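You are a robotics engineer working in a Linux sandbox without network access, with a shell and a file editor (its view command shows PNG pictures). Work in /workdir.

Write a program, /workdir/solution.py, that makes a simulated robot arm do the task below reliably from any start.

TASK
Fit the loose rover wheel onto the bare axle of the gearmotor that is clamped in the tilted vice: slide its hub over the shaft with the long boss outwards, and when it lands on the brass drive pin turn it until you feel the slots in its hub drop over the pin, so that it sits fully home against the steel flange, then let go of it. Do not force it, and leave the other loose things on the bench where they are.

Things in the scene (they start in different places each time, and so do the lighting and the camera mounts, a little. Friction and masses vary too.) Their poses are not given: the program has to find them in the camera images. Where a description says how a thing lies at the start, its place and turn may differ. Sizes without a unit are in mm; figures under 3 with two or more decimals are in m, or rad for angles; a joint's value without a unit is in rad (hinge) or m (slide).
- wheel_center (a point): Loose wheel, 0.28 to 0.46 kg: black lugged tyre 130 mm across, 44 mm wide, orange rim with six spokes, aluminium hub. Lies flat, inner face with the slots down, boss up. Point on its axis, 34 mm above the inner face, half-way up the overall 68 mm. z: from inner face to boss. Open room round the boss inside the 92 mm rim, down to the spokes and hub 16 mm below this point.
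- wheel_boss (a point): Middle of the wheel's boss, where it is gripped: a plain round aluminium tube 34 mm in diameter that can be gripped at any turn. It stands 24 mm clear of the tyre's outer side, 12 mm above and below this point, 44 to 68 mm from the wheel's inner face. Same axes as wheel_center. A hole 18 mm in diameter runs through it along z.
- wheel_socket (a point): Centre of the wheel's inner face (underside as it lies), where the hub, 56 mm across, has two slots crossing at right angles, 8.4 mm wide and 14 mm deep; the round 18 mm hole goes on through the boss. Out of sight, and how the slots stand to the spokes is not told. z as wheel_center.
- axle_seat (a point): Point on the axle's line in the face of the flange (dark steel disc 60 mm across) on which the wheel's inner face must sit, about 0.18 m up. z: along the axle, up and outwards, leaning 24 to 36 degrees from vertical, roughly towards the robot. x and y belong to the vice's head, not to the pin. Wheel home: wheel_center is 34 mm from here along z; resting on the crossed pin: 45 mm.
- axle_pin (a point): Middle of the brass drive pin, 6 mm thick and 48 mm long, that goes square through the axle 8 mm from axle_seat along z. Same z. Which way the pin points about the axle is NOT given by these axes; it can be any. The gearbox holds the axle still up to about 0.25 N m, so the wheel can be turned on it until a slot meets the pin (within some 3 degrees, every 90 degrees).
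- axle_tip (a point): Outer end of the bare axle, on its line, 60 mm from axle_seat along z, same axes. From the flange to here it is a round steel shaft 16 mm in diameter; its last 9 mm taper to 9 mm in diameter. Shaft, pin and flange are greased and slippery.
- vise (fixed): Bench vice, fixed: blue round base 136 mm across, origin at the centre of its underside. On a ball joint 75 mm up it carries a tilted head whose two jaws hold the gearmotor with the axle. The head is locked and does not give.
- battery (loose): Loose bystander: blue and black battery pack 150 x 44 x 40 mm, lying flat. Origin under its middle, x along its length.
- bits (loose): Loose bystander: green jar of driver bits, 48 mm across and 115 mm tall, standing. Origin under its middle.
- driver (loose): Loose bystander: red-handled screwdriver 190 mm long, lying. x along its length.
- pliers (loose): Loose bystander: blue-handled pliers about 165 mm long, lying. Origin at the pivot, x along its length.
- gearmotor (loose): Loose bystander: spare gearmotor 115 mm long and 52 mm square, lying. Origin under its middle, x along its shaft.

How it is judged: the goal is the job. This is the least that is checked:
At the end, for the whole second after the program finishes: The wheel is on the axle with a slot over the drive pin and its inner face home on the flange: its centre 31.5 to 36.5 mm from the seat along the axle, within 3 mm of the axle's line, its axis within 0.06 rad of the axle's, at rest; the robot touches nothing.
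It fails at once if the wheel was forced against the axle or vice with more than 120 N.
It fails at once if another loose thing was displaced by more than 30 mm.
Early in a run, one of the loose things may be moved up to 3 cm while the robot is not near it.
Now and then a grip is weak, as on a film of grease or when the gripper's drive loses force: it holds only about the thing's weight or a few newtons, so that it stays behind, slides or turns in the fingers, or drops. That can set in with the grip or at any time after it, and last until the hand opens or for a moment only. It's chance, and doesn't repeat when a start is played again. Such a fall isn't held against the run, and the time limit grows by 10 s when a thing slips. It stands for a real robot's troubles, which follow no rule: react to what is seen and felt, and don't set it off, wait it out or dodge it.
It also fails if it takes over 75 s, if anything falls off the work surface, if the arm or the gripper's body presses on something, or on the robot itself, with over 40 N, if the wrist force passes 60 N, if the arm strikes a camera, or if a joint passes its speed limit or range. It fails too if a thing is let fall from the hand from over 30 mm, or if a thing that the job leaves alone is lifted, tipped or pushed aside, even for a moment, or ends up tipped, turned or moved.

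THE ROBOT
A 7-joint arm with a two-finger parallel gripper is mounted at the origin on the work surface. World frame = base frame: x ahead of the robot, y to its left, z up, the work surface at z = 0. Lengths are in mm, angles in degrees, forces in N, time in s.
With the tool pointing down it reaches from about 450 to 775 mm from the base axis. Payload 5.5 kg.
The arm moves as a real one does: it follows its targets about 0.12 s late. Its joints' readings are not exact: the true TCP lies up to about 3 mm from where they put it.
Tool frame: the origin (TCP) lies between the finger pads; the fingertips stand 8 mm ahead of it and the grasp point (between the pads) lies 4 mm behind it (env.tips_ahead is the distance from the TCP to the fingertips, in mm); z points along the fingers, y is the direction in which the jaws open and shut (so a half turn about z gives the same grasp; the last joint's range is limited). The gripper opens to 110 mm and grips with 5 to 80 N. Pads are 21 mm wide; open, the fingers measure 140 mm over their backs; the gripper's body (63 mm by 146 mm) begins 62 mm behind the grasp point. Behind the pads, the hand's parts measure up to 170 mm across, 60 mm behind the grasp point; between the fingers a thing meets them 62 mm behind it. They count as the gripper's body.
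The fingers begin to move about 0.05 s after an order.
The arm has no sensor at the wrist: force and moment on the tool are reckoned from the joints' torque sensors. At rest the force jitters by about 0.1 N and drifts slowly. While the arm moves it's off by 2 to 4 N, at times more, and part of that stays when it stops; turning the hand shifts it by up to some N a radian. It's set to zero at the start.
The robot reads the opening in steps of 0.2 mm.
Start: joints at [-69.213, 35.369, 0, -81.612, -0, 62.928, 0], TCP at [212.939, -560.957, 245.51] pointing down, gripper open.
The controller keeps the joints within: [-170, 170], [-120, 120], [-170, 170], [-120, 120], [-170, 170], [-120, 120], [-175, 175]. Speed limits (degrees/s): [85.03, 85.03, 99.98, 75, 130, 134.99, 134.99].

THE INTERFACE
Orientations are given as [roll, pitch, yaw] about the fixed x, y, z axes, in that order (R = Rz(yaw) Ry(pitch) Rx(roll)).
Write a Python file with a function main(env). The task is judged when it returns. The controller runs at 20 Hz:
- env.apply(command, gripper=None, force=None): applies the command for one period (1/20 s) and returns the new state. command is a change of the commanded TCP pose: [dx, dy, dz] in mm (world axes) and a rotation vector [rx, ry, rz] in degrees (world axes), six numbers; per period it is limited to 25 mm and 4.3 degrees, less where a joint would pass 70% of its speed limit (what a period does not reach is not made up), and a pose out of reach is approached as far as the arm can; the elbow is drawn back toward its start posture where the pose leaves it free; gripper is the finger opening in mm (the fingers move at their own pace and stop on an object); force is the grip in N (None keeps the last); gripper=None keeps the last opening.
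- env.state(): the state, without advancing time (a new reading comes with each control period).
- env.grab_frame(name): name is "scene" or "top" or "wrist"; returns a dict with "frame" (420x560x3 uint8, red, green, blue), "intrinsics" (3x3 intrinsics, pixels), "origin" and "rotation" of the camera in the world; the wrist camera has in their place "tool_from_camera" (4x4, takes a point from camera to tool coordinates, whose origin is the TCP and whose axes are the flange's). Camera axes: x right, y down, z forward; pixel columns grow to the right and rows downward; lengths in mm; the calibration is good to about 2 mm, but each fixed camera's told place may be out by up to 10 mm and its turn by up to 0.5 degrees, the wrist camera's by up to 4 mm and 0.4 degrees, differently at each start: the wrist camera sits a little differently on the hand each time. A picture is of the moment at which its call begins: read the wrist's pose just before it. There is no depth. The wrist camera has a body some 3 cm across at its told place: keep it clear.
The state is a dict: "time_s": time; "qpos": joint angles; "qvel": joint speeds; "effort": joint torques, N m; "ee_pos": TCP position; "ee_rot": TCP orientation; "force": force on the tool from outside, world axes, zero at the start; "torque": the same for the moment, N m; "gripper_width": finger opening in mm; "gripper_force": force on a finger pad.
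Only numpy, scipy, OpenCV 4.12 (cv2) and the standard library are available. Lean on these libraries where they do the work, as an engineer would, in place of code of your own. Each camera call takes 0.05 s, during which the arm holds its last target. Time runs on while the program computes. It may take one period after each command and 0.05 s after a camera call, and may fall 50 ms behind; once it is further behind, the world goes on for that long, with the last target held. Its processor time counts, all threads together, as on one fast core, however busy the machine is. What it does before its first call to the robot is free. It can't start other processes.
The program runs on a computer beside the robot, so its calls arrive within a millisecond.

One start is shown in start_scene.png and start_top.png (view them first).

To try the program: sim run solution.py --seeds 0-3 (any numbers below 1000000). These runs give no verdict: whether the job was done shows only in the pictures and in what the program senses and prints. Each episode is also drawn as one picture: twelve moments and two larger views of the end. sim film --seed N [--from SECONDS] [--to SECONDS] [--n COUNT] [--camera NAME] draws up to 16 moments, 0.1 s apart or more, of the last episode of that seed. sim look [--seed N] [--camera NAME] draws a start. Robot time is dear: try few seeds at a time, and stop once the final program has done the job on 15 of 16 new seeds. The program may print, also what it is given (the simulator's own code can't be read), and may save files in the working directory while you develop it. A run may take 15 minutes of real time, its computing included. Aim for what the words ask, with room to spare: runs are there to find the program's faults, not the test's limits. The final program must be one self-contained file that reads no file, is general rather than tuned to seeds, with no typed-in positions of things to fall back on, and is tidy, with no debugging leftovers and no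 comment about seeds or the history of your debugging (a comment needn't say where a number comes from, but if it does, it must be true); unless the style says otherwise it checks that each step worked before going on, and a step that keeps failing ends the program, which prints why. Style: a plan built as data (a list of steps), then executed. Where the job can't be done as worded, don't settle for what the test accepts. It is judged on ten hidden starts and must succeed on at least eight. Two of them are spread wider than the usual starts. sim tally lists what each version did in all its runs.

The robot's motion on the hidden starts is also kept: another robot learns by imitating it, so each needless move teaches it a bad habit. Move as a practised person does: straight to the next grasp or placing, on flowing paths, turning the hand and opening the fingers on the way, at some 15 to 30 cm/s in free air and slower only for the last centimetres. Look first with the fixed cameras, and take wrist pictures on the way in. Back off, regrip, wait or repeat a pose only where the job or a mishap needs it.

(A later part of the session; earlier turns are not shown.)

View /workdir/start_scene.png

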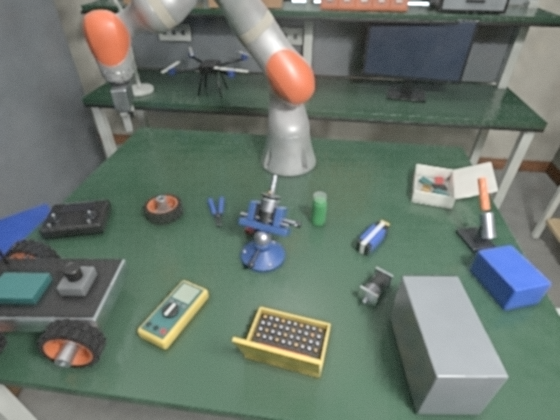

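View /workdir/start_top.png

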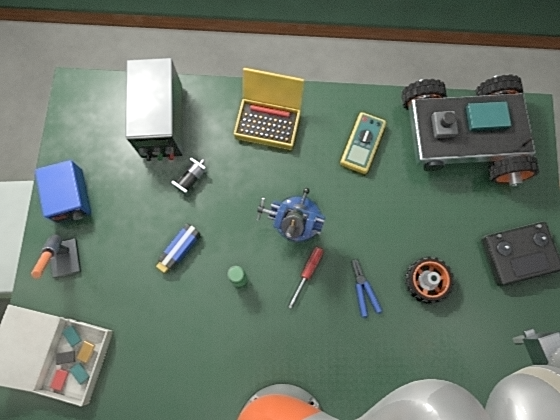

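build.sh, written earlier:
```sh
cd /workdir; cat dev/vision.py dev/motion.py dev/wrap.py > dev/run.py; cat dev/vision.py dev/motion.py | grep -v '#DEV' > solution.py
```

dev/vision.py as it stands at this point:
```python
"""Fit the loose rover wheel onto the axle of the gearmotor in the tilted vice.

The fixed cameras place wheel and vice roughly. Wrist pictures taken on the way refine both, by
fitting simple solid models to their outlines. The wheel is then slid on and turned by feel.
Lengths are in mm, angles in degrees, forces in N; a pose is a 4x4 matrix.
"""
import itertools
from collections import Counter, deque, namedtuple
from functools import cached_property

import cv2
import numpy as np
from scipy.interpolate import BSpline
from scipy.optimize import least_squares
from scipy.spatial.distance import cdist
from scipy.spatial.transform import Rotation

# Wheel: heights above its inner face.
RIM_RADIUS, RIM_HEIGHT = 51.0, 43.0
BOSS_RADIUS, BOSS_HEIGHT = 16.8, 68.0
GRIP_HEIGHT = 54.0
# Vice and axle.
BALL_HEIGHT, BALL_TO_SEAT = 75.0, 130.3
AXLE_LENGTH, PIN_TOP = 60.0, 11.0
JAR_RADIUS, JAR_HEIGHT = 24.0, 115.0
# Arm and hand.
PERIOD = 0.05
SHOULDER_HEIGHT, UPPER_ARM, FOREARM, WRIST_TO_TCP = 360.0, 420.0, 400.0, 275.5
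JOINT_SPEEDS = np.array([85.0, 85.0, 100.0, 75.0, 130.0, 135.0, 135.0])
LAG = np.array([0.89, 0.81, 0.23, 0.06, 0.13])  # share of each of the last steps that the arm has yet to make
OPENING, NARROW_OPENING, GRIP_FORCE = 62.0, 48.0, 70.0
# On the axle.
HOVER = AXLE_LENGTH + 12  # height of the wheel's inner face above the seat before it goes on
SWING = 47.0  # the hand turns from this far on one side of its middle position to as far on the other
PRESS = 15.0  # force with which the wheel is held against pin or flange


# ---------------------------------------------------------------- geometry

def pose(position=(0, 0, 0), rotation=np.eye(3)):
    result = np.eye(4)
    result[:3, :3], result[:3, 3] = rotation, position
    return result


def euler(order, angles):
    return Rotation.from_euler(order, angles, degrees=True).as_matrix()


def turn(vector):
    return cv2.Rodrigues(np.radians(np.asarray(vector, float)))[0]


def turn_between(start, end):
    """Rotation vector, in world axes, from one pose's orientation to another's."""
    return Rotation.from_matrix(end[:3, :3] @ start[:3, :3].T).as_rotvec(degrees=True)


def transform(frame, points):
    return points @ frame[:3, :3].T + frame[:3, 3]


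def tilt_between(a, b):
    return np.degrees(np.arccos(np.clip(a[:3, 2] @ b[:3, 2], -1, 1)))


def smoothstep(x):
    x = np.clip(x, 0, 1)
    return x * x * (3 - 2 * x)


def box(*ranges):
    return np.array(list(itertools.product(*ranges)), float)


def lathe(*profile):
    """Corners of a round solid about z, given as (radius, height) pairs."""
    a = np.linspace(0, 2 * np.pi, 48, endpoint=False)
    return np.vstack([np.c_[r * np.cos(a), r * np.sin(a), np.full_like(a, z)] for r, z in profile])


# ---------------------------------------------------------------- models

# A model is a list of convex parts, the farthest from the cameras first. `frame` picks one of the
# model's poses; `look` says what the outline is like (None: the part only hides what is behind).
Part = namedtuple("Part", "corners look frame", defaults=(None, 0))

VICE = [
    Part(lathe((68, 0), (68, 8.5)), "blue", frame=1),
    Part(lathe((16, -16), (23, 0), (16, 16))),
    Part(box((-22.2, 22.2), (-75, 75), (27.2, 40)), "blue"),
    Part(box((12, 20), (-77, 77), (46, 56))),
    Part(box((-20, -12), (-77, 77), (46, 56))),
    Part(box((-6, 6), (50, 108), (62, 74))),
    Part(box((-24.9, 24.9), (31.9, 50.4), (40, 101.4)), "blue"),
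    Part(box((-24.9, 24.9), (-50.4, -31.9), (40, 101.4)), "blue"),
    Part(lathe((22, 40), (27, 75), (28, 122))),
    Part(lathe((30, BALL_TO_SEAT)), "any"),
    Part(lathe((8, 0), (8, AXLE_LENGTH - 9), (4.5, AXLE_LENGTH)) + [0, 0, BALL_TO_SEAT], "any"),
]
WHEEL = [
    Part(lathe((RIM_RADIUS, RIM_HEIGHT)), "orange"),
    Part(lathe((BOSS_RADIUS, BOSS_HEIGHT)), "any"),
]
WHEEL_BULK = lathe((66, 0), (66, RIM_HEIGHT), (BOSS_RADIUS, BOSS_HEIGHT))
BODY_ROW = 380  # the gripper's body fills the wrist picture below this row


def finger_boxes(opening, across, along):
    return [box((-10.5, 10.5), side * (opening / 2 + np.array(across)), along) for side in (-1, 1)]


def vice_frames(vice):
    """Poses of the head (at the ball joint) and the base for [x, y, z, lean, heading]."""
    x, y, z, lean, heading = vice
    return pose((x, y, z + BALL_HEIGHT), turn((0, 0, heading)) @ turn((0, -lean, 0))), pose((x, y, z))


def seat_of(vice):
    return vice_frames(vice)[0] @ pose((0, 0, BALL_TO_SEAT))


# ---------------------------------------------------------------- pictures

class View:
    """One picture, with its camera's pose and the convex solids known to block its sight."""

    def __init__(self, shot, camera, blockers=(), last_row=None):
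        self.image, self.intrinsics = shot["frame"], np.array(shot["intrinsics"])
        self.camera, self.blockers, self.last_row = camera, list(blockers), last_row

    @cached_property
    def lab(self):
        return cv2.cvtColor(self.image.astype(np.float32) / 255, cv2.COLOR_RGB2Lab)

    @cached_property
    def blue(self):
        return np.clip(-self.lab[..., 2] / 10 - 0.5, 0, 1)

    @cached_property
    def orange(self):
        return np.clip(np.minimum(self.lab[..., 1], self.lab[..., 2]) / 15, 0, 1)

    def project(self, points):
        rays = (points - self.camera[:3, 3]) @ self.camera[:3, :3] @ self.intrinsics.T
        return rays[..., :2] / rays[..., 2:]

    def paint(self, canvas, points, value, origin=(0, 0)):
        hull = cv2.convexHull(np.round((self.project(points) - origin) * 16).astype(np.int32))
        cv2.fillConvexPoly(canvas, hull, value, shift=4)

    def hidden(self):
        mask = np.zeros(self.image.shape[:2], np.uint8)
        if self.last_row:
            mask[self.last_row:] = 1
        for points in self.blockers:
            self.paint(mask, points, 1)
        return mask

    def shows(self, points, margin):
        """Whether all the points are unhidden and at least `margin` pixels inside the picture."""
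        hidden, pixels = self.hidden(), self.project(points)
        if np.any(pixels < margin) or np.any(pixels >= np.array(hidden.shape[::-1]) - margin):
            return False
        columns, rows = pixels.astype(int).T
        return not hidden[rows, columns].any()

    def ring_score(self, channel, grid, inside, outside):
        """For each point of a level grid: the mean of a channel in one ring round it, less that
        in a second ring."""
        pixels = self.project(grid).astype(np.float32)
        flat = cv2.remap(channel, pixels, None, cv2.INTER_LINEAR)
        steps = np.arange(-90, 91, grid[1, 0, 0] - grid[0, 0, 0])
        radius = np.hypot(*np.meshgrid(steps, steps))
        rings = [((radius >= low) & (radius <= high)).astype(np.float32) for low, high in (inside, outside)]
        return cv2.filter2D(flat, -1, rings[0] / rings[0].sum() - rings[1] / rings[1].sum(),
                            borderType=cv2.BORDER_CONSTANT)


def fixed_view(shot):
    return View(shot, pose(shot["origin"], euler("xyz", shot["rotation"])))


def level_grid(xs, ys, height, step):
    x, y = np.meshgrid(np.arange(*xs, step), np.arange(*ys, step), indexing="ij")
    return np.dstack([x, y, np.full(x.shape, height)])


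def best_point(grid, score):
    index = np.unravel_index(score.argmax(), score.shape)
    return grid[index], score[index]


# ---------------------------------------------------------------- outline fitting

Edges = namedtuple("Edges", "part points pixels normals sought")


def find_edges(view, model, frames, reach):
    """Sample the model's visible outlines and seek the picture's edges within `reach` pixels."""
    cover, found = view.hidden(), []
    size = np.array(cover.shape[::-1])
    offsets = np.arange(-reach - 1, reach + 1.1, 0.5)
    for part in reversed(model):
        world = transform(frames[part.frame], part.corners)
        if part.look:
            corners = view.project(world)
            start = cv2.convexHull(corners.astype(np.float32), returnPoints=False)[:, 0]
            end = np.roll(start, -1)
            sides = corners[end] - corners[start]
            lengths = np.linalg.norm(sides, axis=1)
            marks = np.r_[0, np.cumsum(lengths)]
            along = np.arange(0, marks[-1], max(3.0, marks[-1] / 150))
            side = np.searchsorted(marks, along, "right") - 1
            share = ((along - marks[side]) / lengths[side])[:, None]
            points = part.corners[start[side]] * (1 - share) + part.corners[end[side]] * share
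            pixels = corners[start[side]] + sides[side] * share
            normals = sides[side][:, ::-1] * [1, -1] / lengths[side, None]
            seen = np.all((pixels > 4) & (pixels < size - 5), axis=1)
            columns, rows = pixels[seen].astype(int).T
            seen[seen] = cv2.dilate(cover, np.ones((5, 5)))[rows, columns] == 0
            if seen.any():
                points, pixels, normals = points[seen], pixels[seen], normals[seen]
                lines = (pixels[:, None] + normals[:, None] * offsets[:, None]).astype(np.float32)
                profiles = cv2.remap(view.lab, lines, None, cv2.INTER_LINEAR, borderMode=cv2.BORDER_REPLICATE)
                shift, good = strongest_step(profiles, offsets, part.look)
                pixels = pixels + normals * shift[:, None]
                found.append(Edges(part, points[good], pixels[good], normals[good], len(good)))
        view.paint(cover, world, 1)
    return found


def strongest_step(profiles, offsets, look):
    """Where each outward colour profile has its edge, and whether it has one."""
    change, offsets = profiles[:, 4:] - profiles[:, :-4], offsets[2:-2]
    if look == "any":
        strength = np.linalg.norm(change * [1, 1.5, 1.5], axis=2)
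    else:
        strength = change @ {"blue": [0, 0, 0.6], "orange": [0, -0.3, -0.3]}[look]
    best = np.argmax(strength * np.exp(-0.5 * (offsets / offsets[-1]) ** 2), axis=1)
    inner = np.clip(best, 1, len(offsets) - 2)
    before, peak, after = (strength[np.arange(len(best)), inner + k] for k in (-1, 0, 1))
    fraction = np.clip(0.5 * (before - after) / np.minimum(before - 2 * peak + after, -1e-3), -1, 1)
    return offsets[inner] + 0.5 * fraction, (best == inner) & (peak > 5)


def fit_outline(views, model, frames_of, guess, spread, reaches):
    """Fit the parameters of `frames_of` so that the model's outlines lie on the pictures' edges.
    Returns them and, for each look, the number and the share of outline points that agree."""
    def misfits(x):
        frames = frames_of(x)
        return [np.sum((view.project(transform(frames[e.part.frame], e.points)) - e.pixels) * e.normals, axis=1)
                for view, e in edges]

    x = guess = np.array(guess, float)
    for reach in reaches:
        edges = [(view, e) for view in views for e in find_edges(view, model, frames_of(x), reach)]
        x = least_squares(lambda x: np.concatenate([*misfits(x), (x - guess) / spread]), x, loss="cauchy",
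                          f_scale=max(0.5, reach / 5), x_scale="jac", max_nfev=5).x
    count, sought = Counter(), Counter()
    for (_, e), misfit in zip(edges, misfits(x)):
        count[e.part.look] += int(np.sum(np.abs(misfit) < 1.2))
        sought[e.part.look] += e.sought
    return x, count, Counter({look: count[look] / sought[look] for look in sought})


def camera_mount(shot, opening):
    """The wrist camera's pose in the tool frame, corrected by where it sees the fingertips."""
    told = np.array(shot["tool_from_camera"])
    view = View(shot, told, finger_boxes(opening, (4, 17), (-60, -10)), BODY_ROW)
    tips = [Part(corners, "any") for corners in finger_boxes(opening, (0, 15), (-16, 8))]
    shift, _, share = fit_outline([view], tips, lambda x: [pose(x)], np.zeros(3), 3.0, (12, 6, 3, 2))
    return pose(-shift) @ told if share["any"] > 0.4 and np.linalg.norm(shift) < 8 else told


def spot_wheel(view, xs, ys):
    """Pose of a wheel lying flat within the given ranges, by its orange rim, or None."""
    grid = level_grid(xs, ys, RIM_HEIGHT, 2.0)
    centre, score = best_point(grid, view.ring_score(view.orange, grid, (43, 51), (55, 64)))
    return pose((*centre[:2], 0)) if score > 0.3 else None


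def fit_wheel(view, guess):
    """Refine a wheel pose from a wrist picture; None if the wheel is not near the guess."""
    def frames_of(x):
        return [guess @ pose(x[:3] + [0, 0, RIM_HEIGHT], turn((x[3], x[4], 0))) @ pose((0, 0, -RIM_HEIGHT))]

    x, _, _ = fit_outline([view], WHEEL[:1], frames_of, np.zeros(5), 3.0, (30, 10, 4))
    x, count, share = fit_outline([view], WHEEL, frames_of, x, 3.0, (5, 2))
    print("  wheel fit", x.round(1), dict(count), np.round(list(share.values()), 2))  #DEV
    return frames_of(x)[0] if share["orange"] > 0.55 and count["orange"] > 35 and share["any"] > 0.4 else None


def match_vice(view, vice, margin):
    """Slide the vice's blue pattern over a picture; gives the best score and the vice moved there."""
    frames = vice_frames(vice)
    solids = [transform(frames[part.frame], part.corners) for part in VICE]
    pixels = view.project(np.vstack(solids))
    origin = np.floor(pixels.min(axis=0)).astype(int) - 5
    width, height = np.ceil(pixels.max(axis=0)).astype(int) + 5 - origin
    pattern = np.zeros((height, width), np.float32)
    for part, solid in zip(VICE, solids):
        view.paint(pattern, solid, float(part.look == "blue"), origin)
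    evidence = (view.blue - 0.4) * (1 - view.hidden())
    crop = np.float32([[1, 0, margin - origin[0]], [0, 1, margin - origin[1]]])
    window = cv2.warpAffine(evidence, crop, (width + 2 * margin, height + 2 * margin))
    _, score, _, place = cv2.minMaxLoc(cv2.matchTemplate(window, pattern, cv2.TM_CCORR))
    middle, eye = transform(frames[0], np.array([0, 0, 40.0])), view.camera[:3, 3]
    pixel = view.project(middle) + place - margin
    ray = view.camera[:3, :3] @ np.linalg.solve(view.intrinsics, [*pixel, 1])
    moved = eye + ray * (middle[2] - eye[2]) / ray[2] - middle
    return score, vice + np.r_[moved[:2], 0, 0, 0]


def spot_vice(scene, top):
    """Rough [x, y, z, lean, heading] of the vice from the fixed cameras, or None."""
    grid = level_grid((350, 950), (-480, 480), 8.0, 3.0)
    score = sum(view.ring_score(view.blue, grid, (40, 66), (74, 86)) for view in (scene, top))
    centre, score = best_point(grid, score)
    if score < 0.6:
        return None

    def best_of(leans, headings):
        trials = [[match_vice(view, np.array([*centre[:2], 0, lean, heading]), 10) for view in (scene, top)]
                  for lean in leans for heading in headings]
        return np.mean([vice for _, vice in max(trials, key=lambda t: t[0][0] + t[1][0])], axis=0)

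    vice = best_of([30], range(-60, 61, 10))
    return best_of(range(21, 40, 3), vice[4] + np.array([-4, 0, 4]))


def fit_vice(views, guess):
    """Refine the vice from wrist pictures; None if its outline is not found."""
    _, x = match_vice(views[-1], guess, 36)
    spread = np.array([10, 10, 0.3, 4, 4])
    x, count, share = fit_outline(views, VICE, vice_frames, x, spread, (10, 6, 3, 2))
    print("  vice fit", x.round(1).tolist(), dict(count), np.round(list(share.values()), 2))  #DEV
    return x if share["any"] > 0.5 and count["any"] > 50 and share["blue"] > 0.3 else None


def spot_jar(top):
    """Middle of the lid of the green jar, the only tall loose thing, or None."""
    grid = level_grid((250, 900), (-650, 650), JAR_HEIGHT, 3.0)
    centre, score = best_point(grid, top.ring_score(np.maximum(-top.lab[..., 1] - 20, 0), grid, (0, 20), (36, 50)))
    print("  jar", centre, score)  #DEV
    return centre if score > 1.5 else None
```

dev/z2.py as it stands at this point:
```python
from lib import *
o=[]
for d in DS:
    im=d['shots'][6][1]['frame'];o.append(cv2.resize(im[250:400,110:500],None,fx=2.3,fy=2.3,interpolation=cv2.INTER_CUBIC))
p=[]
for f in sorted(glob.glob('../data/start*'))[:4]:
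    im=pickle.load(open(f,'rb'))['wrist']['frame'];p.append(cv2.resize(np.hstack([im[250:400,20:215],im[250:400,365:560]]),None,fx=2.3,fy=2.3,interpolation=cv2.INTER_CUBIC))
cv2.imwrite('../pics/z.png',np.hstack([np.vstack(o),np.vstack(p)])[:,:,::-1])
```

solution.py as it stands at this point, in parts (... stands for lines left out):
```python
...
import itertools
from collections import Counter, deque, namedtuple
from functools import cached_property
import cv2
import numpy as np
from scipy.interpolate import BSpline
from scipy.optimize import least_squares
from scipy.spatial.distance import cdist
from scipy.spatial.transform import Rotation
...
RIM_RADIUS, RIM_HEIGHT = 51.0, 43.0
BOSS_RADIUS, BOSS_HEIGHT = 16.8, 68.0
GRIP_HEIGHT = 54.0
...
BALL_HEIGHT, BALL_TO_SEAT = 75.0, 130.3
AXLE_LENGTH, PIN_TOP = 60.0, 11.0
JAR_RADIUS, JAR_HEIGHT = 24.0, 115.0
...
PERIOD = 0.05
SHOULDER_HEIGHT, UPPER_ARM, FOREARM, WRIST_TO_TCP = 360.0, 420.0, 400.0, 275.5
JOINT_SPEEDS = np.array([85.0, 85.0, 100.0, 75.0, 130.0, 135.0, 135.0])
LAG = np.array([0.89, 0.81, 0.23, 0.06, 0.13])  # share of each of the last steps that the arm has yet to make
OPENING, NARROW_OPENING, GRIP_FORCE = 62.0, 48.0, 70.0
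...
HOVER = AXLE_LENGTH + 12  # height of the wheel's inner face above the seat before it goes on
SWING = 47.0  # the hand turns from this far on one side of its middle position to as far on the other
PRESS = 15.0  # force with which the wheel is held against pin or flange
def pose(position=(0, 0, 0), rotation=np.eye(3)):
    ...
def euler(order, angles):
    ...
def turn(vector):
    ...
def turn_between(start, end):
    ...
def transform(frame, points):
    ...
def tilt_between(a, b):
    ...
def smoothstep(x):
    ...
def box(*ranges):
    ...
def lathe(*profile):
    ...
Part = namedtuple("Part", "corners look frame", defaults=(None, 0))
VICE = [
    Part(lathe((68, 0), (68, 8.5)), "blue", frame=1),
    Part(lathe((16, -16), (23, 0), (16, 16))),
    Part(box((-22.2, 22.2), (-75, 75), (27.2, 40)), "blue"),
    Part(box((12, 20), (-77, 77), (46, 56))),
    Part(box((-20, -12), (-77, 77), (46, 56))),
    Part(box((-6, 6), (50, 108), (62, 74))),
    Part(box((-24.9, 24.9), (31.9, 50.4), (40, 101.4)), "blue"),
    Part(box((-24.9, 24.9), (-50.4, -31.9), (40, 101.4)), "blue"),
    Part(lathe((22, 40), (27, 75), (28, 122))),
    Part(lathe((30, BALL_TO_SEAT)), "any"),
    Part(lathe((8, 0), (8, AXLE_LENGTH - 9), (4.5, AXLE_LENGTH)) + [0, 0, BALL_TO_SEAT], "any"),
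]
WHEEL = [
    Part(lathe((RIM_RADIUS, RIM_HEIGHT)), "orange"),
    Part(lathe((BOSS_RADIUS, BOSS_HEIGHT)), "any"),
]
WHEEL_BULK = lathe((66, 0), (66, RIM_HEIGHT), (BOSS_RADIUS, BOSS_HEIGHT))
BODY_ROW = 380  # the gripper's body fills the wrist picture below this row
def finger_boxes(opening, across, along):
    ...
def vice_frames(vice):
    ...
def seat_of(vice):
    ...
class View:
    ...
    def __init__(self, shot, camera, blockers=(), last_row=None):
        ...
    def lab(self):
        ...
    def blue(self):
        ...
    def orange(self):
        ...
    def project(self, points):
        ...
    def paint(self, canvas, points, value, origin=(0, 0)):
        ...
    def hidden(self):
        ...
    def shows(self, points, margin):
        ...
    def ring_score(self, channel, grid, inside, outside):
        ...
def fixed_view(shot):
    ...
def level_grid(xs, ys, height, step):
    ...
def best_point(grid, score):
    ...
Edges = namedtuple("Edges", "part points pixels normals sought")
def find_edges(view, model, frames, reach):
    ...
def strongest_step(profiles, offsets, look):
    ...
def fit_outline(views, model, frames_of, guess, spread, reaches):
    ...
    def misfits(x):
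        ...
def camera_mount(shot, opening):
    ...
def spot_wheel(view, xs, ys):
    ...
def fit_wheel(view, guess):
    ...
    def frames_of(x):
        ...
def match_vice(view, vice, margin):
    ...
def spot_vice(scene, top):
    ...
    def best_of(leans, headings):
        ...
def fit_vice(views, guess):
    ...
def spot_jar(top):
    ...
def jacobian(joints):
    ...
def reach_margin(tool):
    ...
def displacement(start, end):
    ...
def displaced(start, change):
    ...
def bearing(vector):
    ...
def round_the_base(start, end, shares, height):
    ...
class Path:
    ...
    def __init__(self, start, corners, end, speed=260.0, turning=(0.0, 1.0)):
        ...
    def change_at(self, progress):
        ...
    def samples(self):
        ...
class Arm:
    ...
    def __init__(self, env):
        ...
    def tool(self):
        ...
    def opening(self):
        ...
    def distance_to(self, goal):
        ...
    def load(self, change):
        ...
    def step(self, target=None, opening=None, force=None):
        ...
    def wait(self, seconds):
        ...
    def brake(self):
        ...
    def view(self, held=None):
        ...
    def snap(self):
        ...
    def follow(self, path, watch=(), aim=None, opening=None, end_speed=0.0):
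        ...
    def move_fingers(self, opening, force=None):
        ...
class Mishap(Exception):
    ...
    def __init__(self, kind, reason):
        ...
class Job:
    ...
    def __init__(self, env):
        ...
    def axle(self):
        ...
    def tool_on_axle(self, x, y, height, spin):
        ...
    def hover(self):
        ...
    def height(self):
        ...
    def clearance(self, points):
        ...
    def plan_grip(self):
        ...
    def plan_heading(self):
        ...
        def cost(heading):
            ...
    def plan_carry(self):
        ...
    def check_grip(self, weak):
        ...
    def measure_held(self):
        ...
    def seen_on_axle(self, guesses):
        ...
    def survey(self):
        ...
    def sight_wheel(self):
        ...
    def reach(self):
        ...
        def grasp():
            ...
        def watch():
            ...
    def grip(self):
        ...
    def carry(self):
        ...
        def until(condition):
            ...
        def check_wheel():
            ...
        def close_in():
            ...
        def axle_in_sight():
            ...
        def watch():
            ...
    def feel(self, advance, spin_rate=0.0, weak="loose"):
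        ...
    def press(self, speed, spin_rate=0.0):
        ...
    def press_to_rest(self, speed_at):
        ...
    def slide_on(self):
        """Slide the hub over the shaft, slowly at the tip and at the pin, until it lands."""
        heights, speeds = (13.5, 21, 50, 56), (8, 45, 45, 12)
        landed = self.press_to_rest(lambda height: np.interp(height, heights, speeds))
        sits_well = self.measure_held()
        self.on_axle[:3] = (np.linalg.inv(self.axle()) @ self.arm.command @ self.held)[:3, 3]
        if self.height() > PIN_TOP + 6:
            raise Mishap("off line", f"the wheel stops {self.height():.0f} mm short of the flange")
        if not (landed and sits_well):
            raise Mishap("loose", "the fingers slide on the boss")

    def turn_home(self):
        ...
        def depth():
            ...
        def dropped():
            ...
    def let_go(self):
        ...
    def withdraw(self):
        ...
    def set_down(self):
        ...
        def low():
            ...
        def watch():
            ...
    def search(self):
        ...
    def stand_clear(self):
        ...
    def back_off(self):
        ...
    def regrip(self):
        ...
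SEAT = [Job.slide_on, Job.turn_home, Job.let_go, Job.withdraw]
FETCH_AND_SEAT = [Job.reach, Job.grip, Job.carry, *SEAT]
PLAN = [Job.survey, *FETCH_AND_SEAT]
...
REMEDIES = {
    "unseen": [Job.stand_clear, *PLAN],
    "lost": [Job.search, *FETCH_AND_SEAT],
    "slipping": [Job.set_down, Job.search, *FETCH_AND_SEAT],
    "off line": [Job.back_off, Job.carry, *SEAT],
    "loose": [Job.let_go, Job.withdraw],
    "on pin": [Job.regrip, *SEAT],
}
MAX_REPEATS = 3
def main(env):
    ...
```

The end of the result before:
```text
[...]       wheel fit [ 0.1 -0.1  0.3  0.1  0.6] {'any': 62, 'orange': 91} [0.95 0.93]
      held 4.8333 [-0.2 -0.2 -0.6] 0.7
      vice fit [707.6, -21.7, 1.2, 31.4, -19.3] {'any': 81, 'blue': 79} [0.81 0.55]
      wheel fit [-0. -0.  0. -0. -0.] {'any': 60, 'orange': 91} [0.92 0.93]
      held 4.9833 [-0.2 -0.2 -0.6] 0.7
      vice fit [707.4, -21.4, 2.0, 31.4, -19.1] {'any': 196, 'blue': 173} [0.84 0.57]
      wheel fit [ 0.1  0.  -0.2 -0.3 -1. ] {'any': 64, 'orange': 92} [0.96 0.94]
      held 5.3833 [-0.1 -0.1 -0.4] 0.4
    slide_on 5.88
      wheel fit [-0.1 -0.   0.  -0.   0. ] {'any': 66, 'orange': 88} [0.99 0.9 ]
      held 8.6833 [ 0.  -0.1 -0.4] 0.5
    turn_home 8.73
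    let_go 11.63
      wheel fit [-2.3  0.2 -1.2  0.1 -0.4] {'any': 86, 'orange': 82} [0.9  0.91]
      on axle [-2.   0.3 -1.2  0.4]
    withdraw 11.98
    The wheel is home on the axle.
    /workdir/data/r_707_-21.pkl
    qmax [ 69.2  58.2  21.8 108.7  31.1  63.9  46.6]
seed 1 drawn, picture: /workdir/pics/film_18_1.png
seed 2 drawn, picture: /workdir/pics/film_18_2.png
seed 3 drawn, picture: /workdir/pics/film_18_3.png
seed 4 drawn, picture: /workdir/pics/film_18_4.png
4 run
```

```bash
cd /workdir/dev; python3 - <<'E'
import pickle,cv2,numpy as np
np.set_printoptions(suppress=True,precision=2,linewidth=200,threshold=100000)
ims=[]
for n in ('667_19','698_-56','613_37','707_-21'):
    d=pickle.load(open(f'/workdir/data/r_{n}.pkl','rb'));ims.append(np.hstack([s[1]['frame'] for s in [d['shots'][i] for i in(3,4,6 if n=='667_19' else -1)]]))
    if n=='698_-56': print(np.array(d['feel'])[::2])
cv2.imwrite('/workdir/pics/z.png',np.vstack(ims)[:,:,::-1])
E
```

View /workdir/pics/z.png

```text
[[ 5.41  0.    0.   70.5  47.   74.92  0.64 -0.15 -0.16  0.04 70.   32.91]
 [ 5.51  0.    0.   67.75 47.   70.97 -0.18 -0.72  0.6   0.06 70.   32.91]
 [ 5.61  0.    0.   66.15 47.   68.17  0.05 -0.26 -0.57  0.02 70.   32.91]
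 [ 5.71  0.    0.   64.95 47.   66.41  0.76 -1.04  0.23  0.02 70.   32.91]
 [ 5.81  0.    0.   63.75 47.   65.12  0.69 -0.94  0.8   0.02 70.   32.91]
 [ 5.91  0.    0.   62.55 47.   63.91  0.55 -0.24  0.91 -0.   70.   32.91]
 [ 6.01  0.    0.   61.35 47.   62.7   0.58 -0.06  0.9  -0.02 70.   32.91]
 [ 6.11  0.    0.   60.15 47.   61.51  0.63  0.36  0.21 -0.04 70.   32.91]
 [ 6.21  0.    0.   58.95 47.   60.31  0.82 -0.23  0.09 -0.03 70.   32.91]
 [ 6.31  0.    0.   57.75 47.   59.11  1.31 -1.17 -1.18  0.   70.   32.91]
 [ 6.41  0.    0.   56.55 47.   57.91  0.95 -0.84 -1.03 -0.01 70.   32.91]
 [ 6.51  0.    0.   55.34 47.   56.71 -0.29 -1.27 -0.3   0.1  70.   32.91]
 [ 6.61  0.    0.   53.56 47.   55.43 -0.49 -0.45 -0.29  0.05 70.   32.91]
 [ 6.71  0.    0.   50.66 47.   53.6   0.21 -0.84 -1.11  0.04 70.   32.91]
 [ 6.81  0.    0.   46.34 47.   50.68  1.15 -1.09 -0.52 -0.02 70.   32.91]
 [ 6.91  0.    0.   41.84 47.   46.63 -0.37 -0.14 -0.46  0.01 70.   32.91]
 [ 7.01  0.    0.   37.34 47.   42.2   0.51 -1.53  0.69  0.03 70.   32.91]
 [ 7.11  0.    0.   32.84 47.   37.71 -0.92 -1.26  0.77  0.09 70.   32.91]
 [ 7.21  0.    0.   28.34 47.   33.21 -1.27 -0.39  1.57  0.04 70.   32.91]
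 [ 7.31  0.    0.   23.84 47.   28.71 -0.77 -0.98  0.56  0.07 70.   32.91]
 [ 7.41  0.    0.   19.34 47.   24.21 -0.07  0.06  0.53 -0.04 70.   32.91]
 [ 7.51  0.    0.   16.12 47.   19.87 -1.54 -0.38 -0.7   0.05 70.   32.91]
 [ 7.61  0.    0.   14.28 47.   16.63 -0.52 -0.96 -0.2   0.04 70.   32.91]
 [ 7.71  0.    0.   13.24 47.   14.63 -1.38 -1.05 -1.24  0.08 70.   32.91]
 [ 7.81  0.    0.   12.44 47.   13.44 -1.65 -0.44 -1.01  0.05 70.   32.91]
 [ 7.91  0.    0.   11.64 47.   12.57 -1.29 -0.88 -0.91  0.07 70.   32.91]
 [ 8.01  0.    0.   10.84 47.   11.76 -0.55 -1.28 -0.51  0.05 70.   32.91]
 [ 8.11  0.    0.   10.04 47.   10.96 -0.47 -0.83  0.05  0.02 70.   32.91]
 [ 8.21  0.    0.    9.24 47.   10.17 -0.85 -0.57 -0.09  0.01 70.   32.91]
 [ 8.31  0.    0.    8.44 47.    9.36 -1.28 -0.54 -0.23  0.04 70.   32.91]
 [ 8.41  0.    0.    7.64 47.    8.56 -0.51 -0.79 -0.03  0.01 70.   32.91]
 [ 8.51  0.    0.    6.84 47.    7.76 -0.59 -1.08 -0.56  0.   70.   32.91]
 [ 8.61  0.    0.    6.04 47.    6.96 -0.84 -1.45 -0.59  0.05 70.   32.91]
 [ 8.71  0.    0.    5.24 47.    6.16 -1.27 -1.45 -0.6   0.07 70.   32.91]
 [ 8.81  0.    0.    4.44 47.    5.36 -0.43 -2.24 -1.03  0.04 70.   32.91]
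 [ 8.91  0.    0.    3.64 47.    4.55 -0.34 -1.47 -1.06  0.01 70.   32.91]
 [ 9.01  0.    0.    2.84 47.    3.75 -0.47 -1.17 -0.7  -0.   70.   32.91]
 [ 9.11  0.    0.    2.04 47.    2.95 -0.87 -0.6  -0.35 -0.01 70.   32.91]
 [ 9.21  0.    0.    1.24 47.    2.15 -1.34 -1.7  -0.56  0.05 70.   32.91]
 [ 9.31  0.    0.    0.44 47.    1.36 -1.34 -1.49 -0.7   0.04 70.   32.91]
 [ 9.41  0.    0.   -0.36 47.    0.55 -1.62 -1.46  0.02  0.06 70.   32.91]
 [ 9.51  0.    0.   -0.4  47.   -0.2  -2.3  -2.52 11.59  0.1  70.01 32.91]
 [ 9.61 -0.01 -0.01 -0.52 47.   -0.51 -2.18 -1.51  7.88  0.11 70.   32.91]
 [ 9.71 -0.01 -0.01 -0.7  47.   -0.5  -1.87 -1.63  7.6   0.08 70.   32.91]
 [ 9.81 -0.01 -0.01 -0.86 47.   -0.69 -2.6  -1.02 11.99  0.1  70.01 32.91]
 [ 9.96 -1.6  -1.37 -0.5  47.   -0.19 -1.92 -1.43 10.73  0.1  70.01 32.91]
 [10.06 -1.6  -1.37 -0.8  47.   -0.33  1.06  0.38  7.61  0.03 70.01 32.91]
 [10.16 -1.6  -1.37 -1.21 47.   -0.53  2.12  0.67  9.09  0.03 70.01 32.91]
 [10.26 -1.6  -1.37 -1.45 47.   -0.83  1.8  -0.09 11.12  0.07 70.02 32.91]]
```

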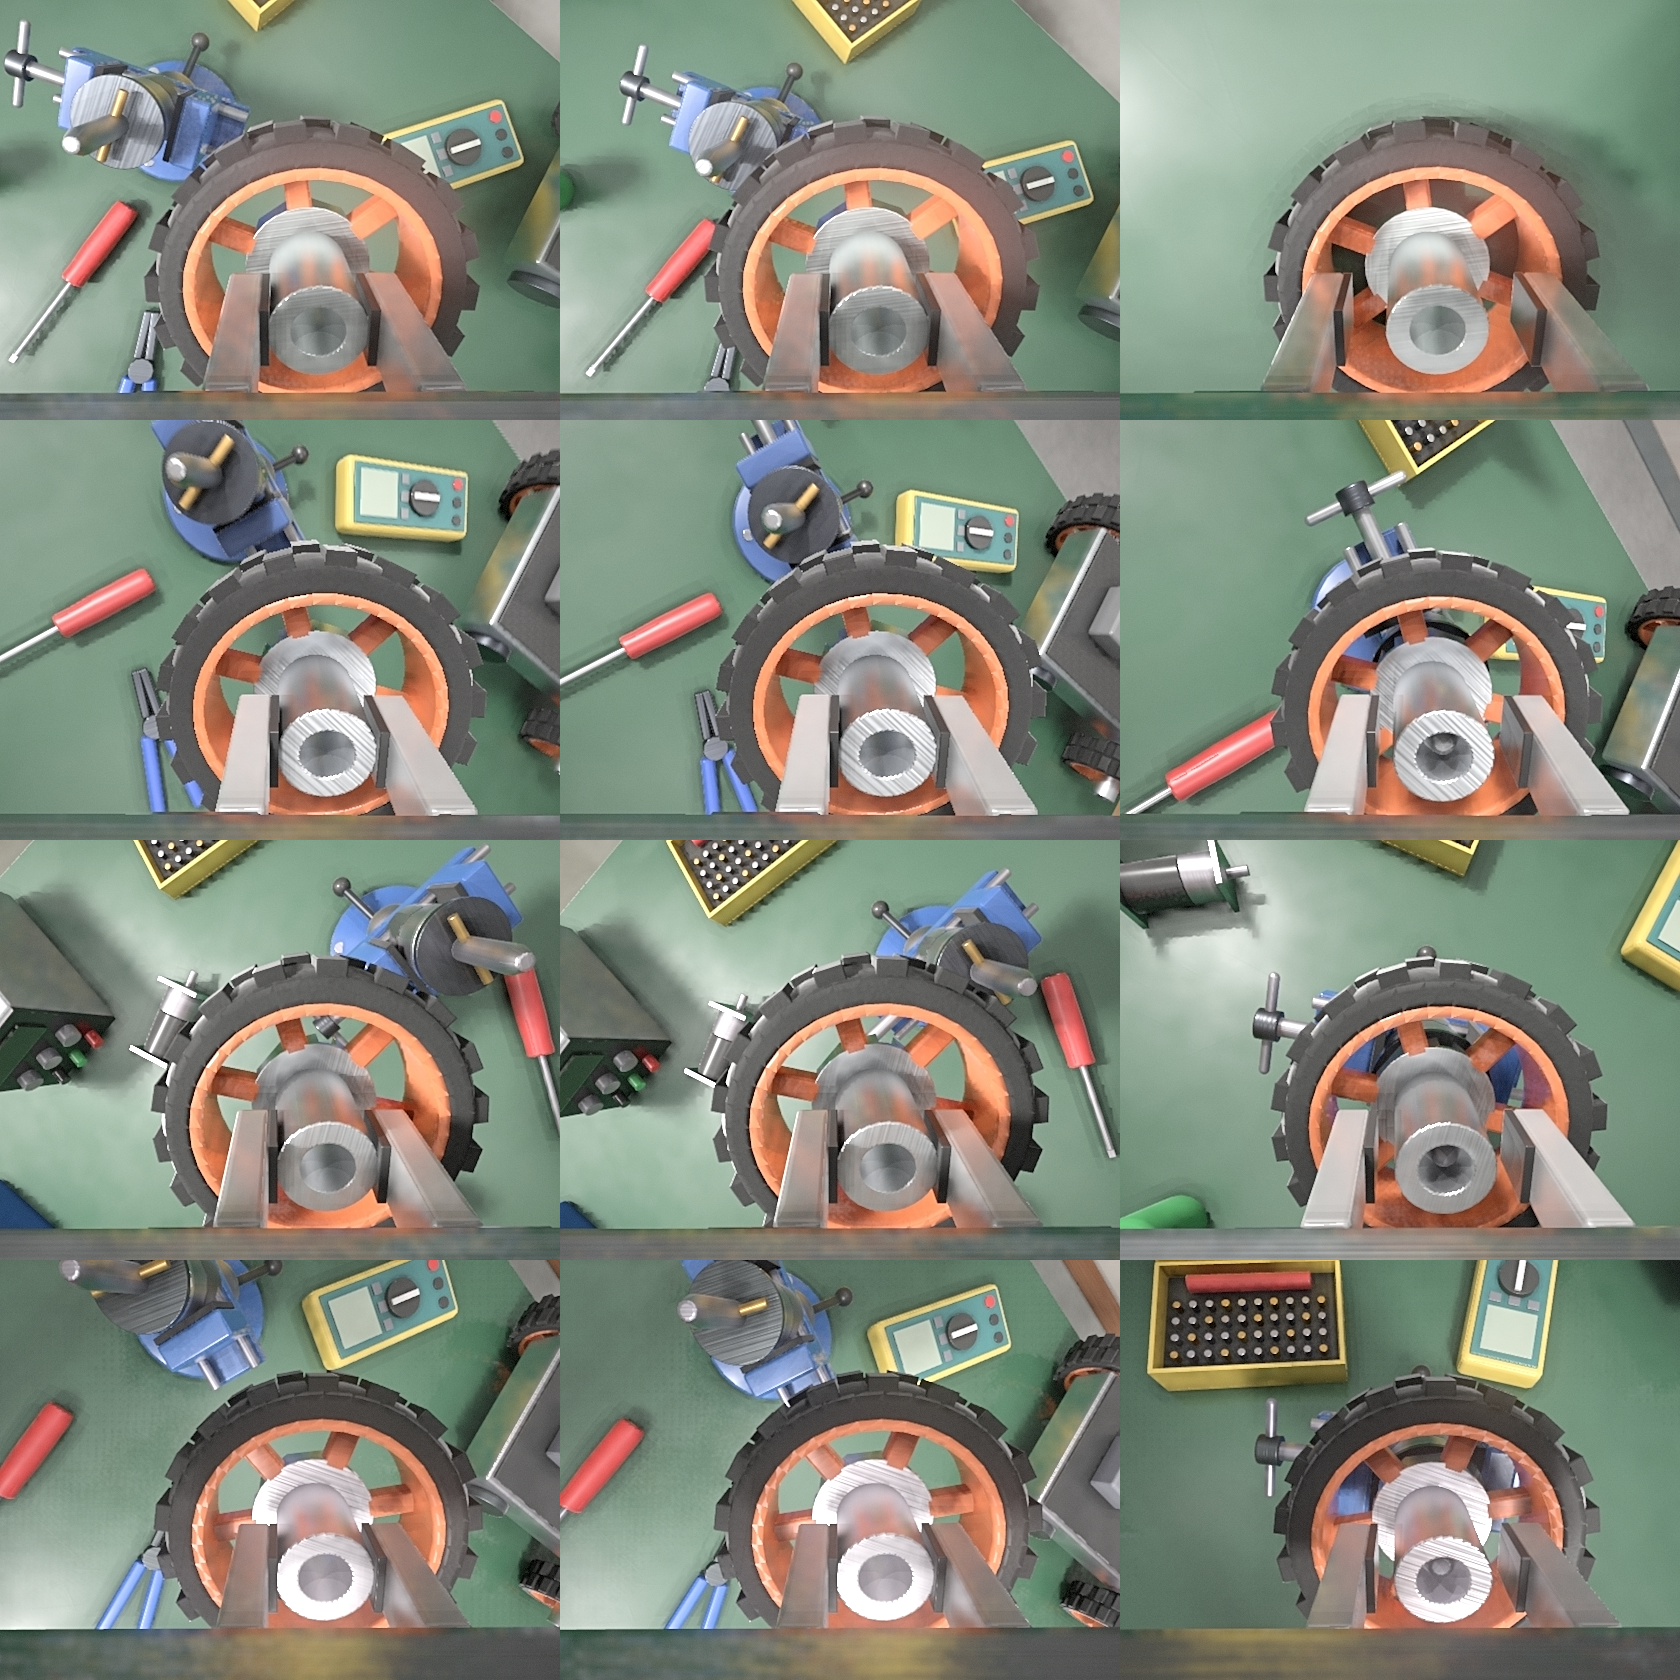

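```bash
cd /workdir; python3 - <<'E'
s=open('dev/vision.py').read()
s=s.replace('"orange": [0, -0.3, -0.3]','"orange": [-0.3, -0.4, -0.4]')
s=s.replace('''    centre, score = best_point(grid, view.ring_score(view.orange, grid, (43, 51), (55, 64)))
''','''    scores = [view.ring_score(view.orange, grid, (43, 51), other) for other in ((55, 64), (0, 20))]
    centre, score = best_point(grid, np.minimum(*scores))
    print("  ring", centre, score)  #DEV
''')
open('dev/vision.py','w').write(s)
s=open('dev/motion.py').read()
s=s.replace('''        sits_well = self.measure_held()
        self.on_axle[:3] = (np.linalg.inv(self.axle()) @ self.arm.command @ self.held)[:3, 3]
''','''        held, believed = self.held, self.height()
        sits_well = self.measure_held()
        slide = self.height() - believed
        self.held = held @ pose((0, 0, slide))
        self.on_axle[2] += slide
''')
open('dev/motion.py','w').write(s)
E
sh dev/build.sh; cat > dev/geo.py <<'E'
import sys;sys.path.insert(0,'/workdir')
import solution as S,numpy as np,pickle,glob
from types import SimpleNamespace as NS
np.set_printoptions(suppress=True,precision=1,linewidth=200)
import vision as V
for f in sorted(glob.glob('../data/start*')): V.spot_wheel(V.fixed_view(pickle.load(open(f,'rb'))['top']),(150,900),(-750,750))
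for f in sorted(glob.glob('../data/r_*')):
    d=pickle.load(open(f,'rb'));L=d['log'];k=np.argmin([l[1]['qpos'][3] for l in L]);print(f,L[k][1]['time_s'],L[k][1]['qpos'],L[k][1]['ee_pos'],S.reach_margin(L[k][0]))
rng=np.random.default_rng(0);mount=np.array([[0,.956,.295,-75],[-1,0,0,15.6],[0,-.295,.956,-128],[0,0,0,1]])
for i in range(30):
    j=S.Job.__new__(S.Job);j.vice=np.array([rng.uniform(585,720),rng.uniform(-90,170),0,rng.uniform(24,36),rng.uniform(-25,25)]);j.jar=None
    while 1:
        w=np.array([rng.uniform(460,650),rng.choice([-1,1])*rng.uniform(240,420),0])
        if np.hypot(*(w[:2]-j.vice[:2]))>215:break
    j.wheel=S.pose(w);P=[]
    a=j.arm=S.Arm.__new__(S.Arm);a.mount=mount;a.command=S.pose((213,-561,245),S.euler('xyz',(180,0,110.8)));a.follow=lambda p,*k,**kw:P.append(p)
    j.reach();a.command=P[0].end;p=j.plan_carry()
    hand=np.vstack([S.box((-20,20),range(-72,73,24),(-78,-120)),mount[:3,3],S.box((0,),(-40,0,40),(5,))])
    print(j.vice,w[:2],'lean',round(180-S.tilt_between(j.held,np.eye(4))),'reach',*[round(min(S.reach_margin(t) for t in q.samples())) for q in(P[0],p)],'clear',round(min(j.clearance(S.transform(t,hand)) for t in P[0].samples())),
      [round(min(j.clearance(S.transform(t@j.held,S.WHEEL_BULK)) for t in p.samples()[sl])) for sl in (slice(0,20),slice(20,-2))],'T',round(P[0].marks[-1],1),round(p.marks[-1],1))
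E
cd dev; python3 geo.py
```

```text
  ring [520. 378.  43.] 0.8645439
  ring [ 470. -304.   43.] 0.85588926
  ring [ 614. -320.   43.] 0.85924834
  ring [ 492. -314.   43.] 0.8260428
  ring [ 550. -394.   43.] 0.8614897
  ring [ 570. -316.   43.] 0.8654192
  ring [470. 404.  43.] 0.8478013
  ring [524. 260.  43.] 0.8573358
../data/r_613_37.pkl 15.7667 [  -5.2    8.9    8.8 -117.8   -2.    26.4   -9.8] [509.8  28.5 291.5] 1.7658219267858613
../data/r_661_73.pkl 5.65 [  -6.6    5.8   15.6 -119.9  -31.3   29.9  -29.1] [497.5   7.1 309.1] -12.84293807250475
../data/r_662_26.pkl 0.85 [-61.9  34.5   5.4 -83.7  -3.5  61.9  -7.6] [ 310.5 -502.5  242.6] 183.63676318095884
../data/r_667_19.pkl 32.7417 [ -44.1   35.5   -8.2 -105.6    7.4   39.5  -45.9] [ 315.2 -381.6  117.8] 74.87376345635147
../data/r_698_-56.pkl 5.0583 [ -10.3   11.8   10.8 -112.5  -23.6   27.   -28.5] [555.  -45.5 312.4] 35.349581018853485
../data/r_707_-21.pkl 5.4833 [   0.7   14.8    6.  -108.7  -28.2   30.1  -23. ] [576.1   1.1 311.1] 57.69834632837609
[671.  -19.9   0.   24.5 -24.2] [614.5 349.2] lean 0 reach 82 88 clear 86 [73, 33] T 4.9 2.0
[683.5  51.3   0.   35.2  15.8] [460.5 394.3] lean 6 reach 162 5 clear 89 [79, 21] T 4.9 2.2
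[589.5  99.7   0.   26.1  18.2] [ 562.9 -316.1] lean 4 reach 135 6 clear 244 [92, 28] T 2.1 2.3
[588.8 -57.7   0.   32.    7.4] [ 576.9 -309.1] lean 20 reach 65 7 clear 87 [25, 9] T 2.2 1.8
[719.6 165.    0.   32.2   7.5] [ 597.1 -334.6] lean 0 reach 110 57 clear 345 [131, 27] T 2.2 2.6
[626.9  36.3   0.   34.7  21.7] [528.  297.9] lean 14 reach 135 13 clear 76 [28, 3] T 4.6 2.0
[665.2  -2.1   0.   28.7  19.5] [503.2 352.2] lean 0 reach 168 40 clear 90 [70, 17] T 4.8 2.3
[596.3 126.5   0.   33.4 -13. ] [ 626.5 -300.5] lean 10 reach 71 12 clear 273 [72, 1] T 2.4 2.6
[605.3  27.1   0.   33.6 -13.5] [ 469.9 -312.8] lean 20 reach 168 9 clear 183 [74, 14] T 1.9 2.2
[611.8 -66.4   0.   31.  -10.1] [587.7 409.6] lean 14 reach 29 9 clear 7 [87, 21] T 4.6 2.5
[634.3 -62.6   0.   31.5  21.4] [ 543.7 -411.8] lean 0 reach 112 21 clear 185 [63, 33] T 1.9 1.9
[652.5  20.6   0.   31.4  24.8] [ 640.3 -376.4] lean 0 reach 52 23 clear 223 [81, 29] T 2.3 2.1
[652.2  47.6   0.   33.4  -4.3] [ 599.6 -368. ] lean 10 reach 59 12 clear 252 [83, 12] T 2.2 2.4
[710.8 -60.1   0.   32.7  21.4] [643.9 395.5] lean 0 reach 37 39 clear 88 [63, 5] T 5.1 2.7
[717.5 158.9   0.   25.8  23.6] [ 629.1 -388. ] lean 0 reach 55 55 clear 382 [152, 34] T 2.2 2.7
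[649.8 -29.6   0.   33.6  21.2] [ 510.6 -319.7] lean 0 reach 174 7 clear 151 [47, 37] T 2.0 1.7
[710.7 -79.5   0.   32.8   5.7] [465.4 369.5] lean 0 reach 172 24 clear 105 [110, 28] T 4.8 2.5
[587.2 107.1   0.   30.2  21.5] [ 472.6 -252. ] lean 14 reach 163 5 clear 192 [71, 36] T 2.1 2.0
[631.5  21.9   0.   35.6   3.1] [509.2 283.5] lean 22 reach 127 10 clear 60 [35, 16] T 4.5 1.8
[704.9 -31.3   0.   25.5 -10.6] [571.4 385.7] lean 0 reach 99 96 clear 90 [102, 32] T 5.0 2.3
[660.7 -15.    0.   29.   15.9] [579.  412.6] lean 0 reach 80 37 clear 88 [67, 13] T 5.1 2.5
[634.9  53.7   0.   31.1  17.4] [487.6 403.8] lean 6 reach 134 9 clear 87 [65, 15] T 5.0 2.2
[590.8 123.9   0.   29.   16.5] [ 461.9 -305.7] lean 12 reach 174 7 clear 266 [104, 34] T 1.9 2.3
[595.6  79.7   0.   27.3  10.1] [639.3 395.7] lean 8 reach 17 9 clear 46 [49, 5] T 4.6 2.2
[593.    9.    0.   29.2  -0.6] [ 645.5 -379.6] lean 14 reach 10 6 clear 230 [75, 9] T 2.3 2.4
[626.7 -19.8   0.   34.4  19.1] [557.  419.1] lean 12 reach 60 13 clear 94 [56, 5] T 5.1 2.6
[627.7 -42.5   0.   34.6  15.6] [ 586.9 -412.5] lean 14 reach 25 12 clear 198 [70, 23] T 2.0 2.0
[710.  104.5   0.   34.3 -12.6] [ 486.8 -368.6] lean 0 reach 174 26 clear 361 [125, 21] T 1.8 2.7
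[607.6  12.8   0.   34.9   3.1] [569.9 274.9] lean 26 reach 72 12 clear 50 [39, 9] T 4.5 1.9
[656.   46.1   0.   25.1  24.1] [ 568.6 -379.1] lean 0 reach 111 72 clear 263 [98, 35] T 2.0 2.2
```

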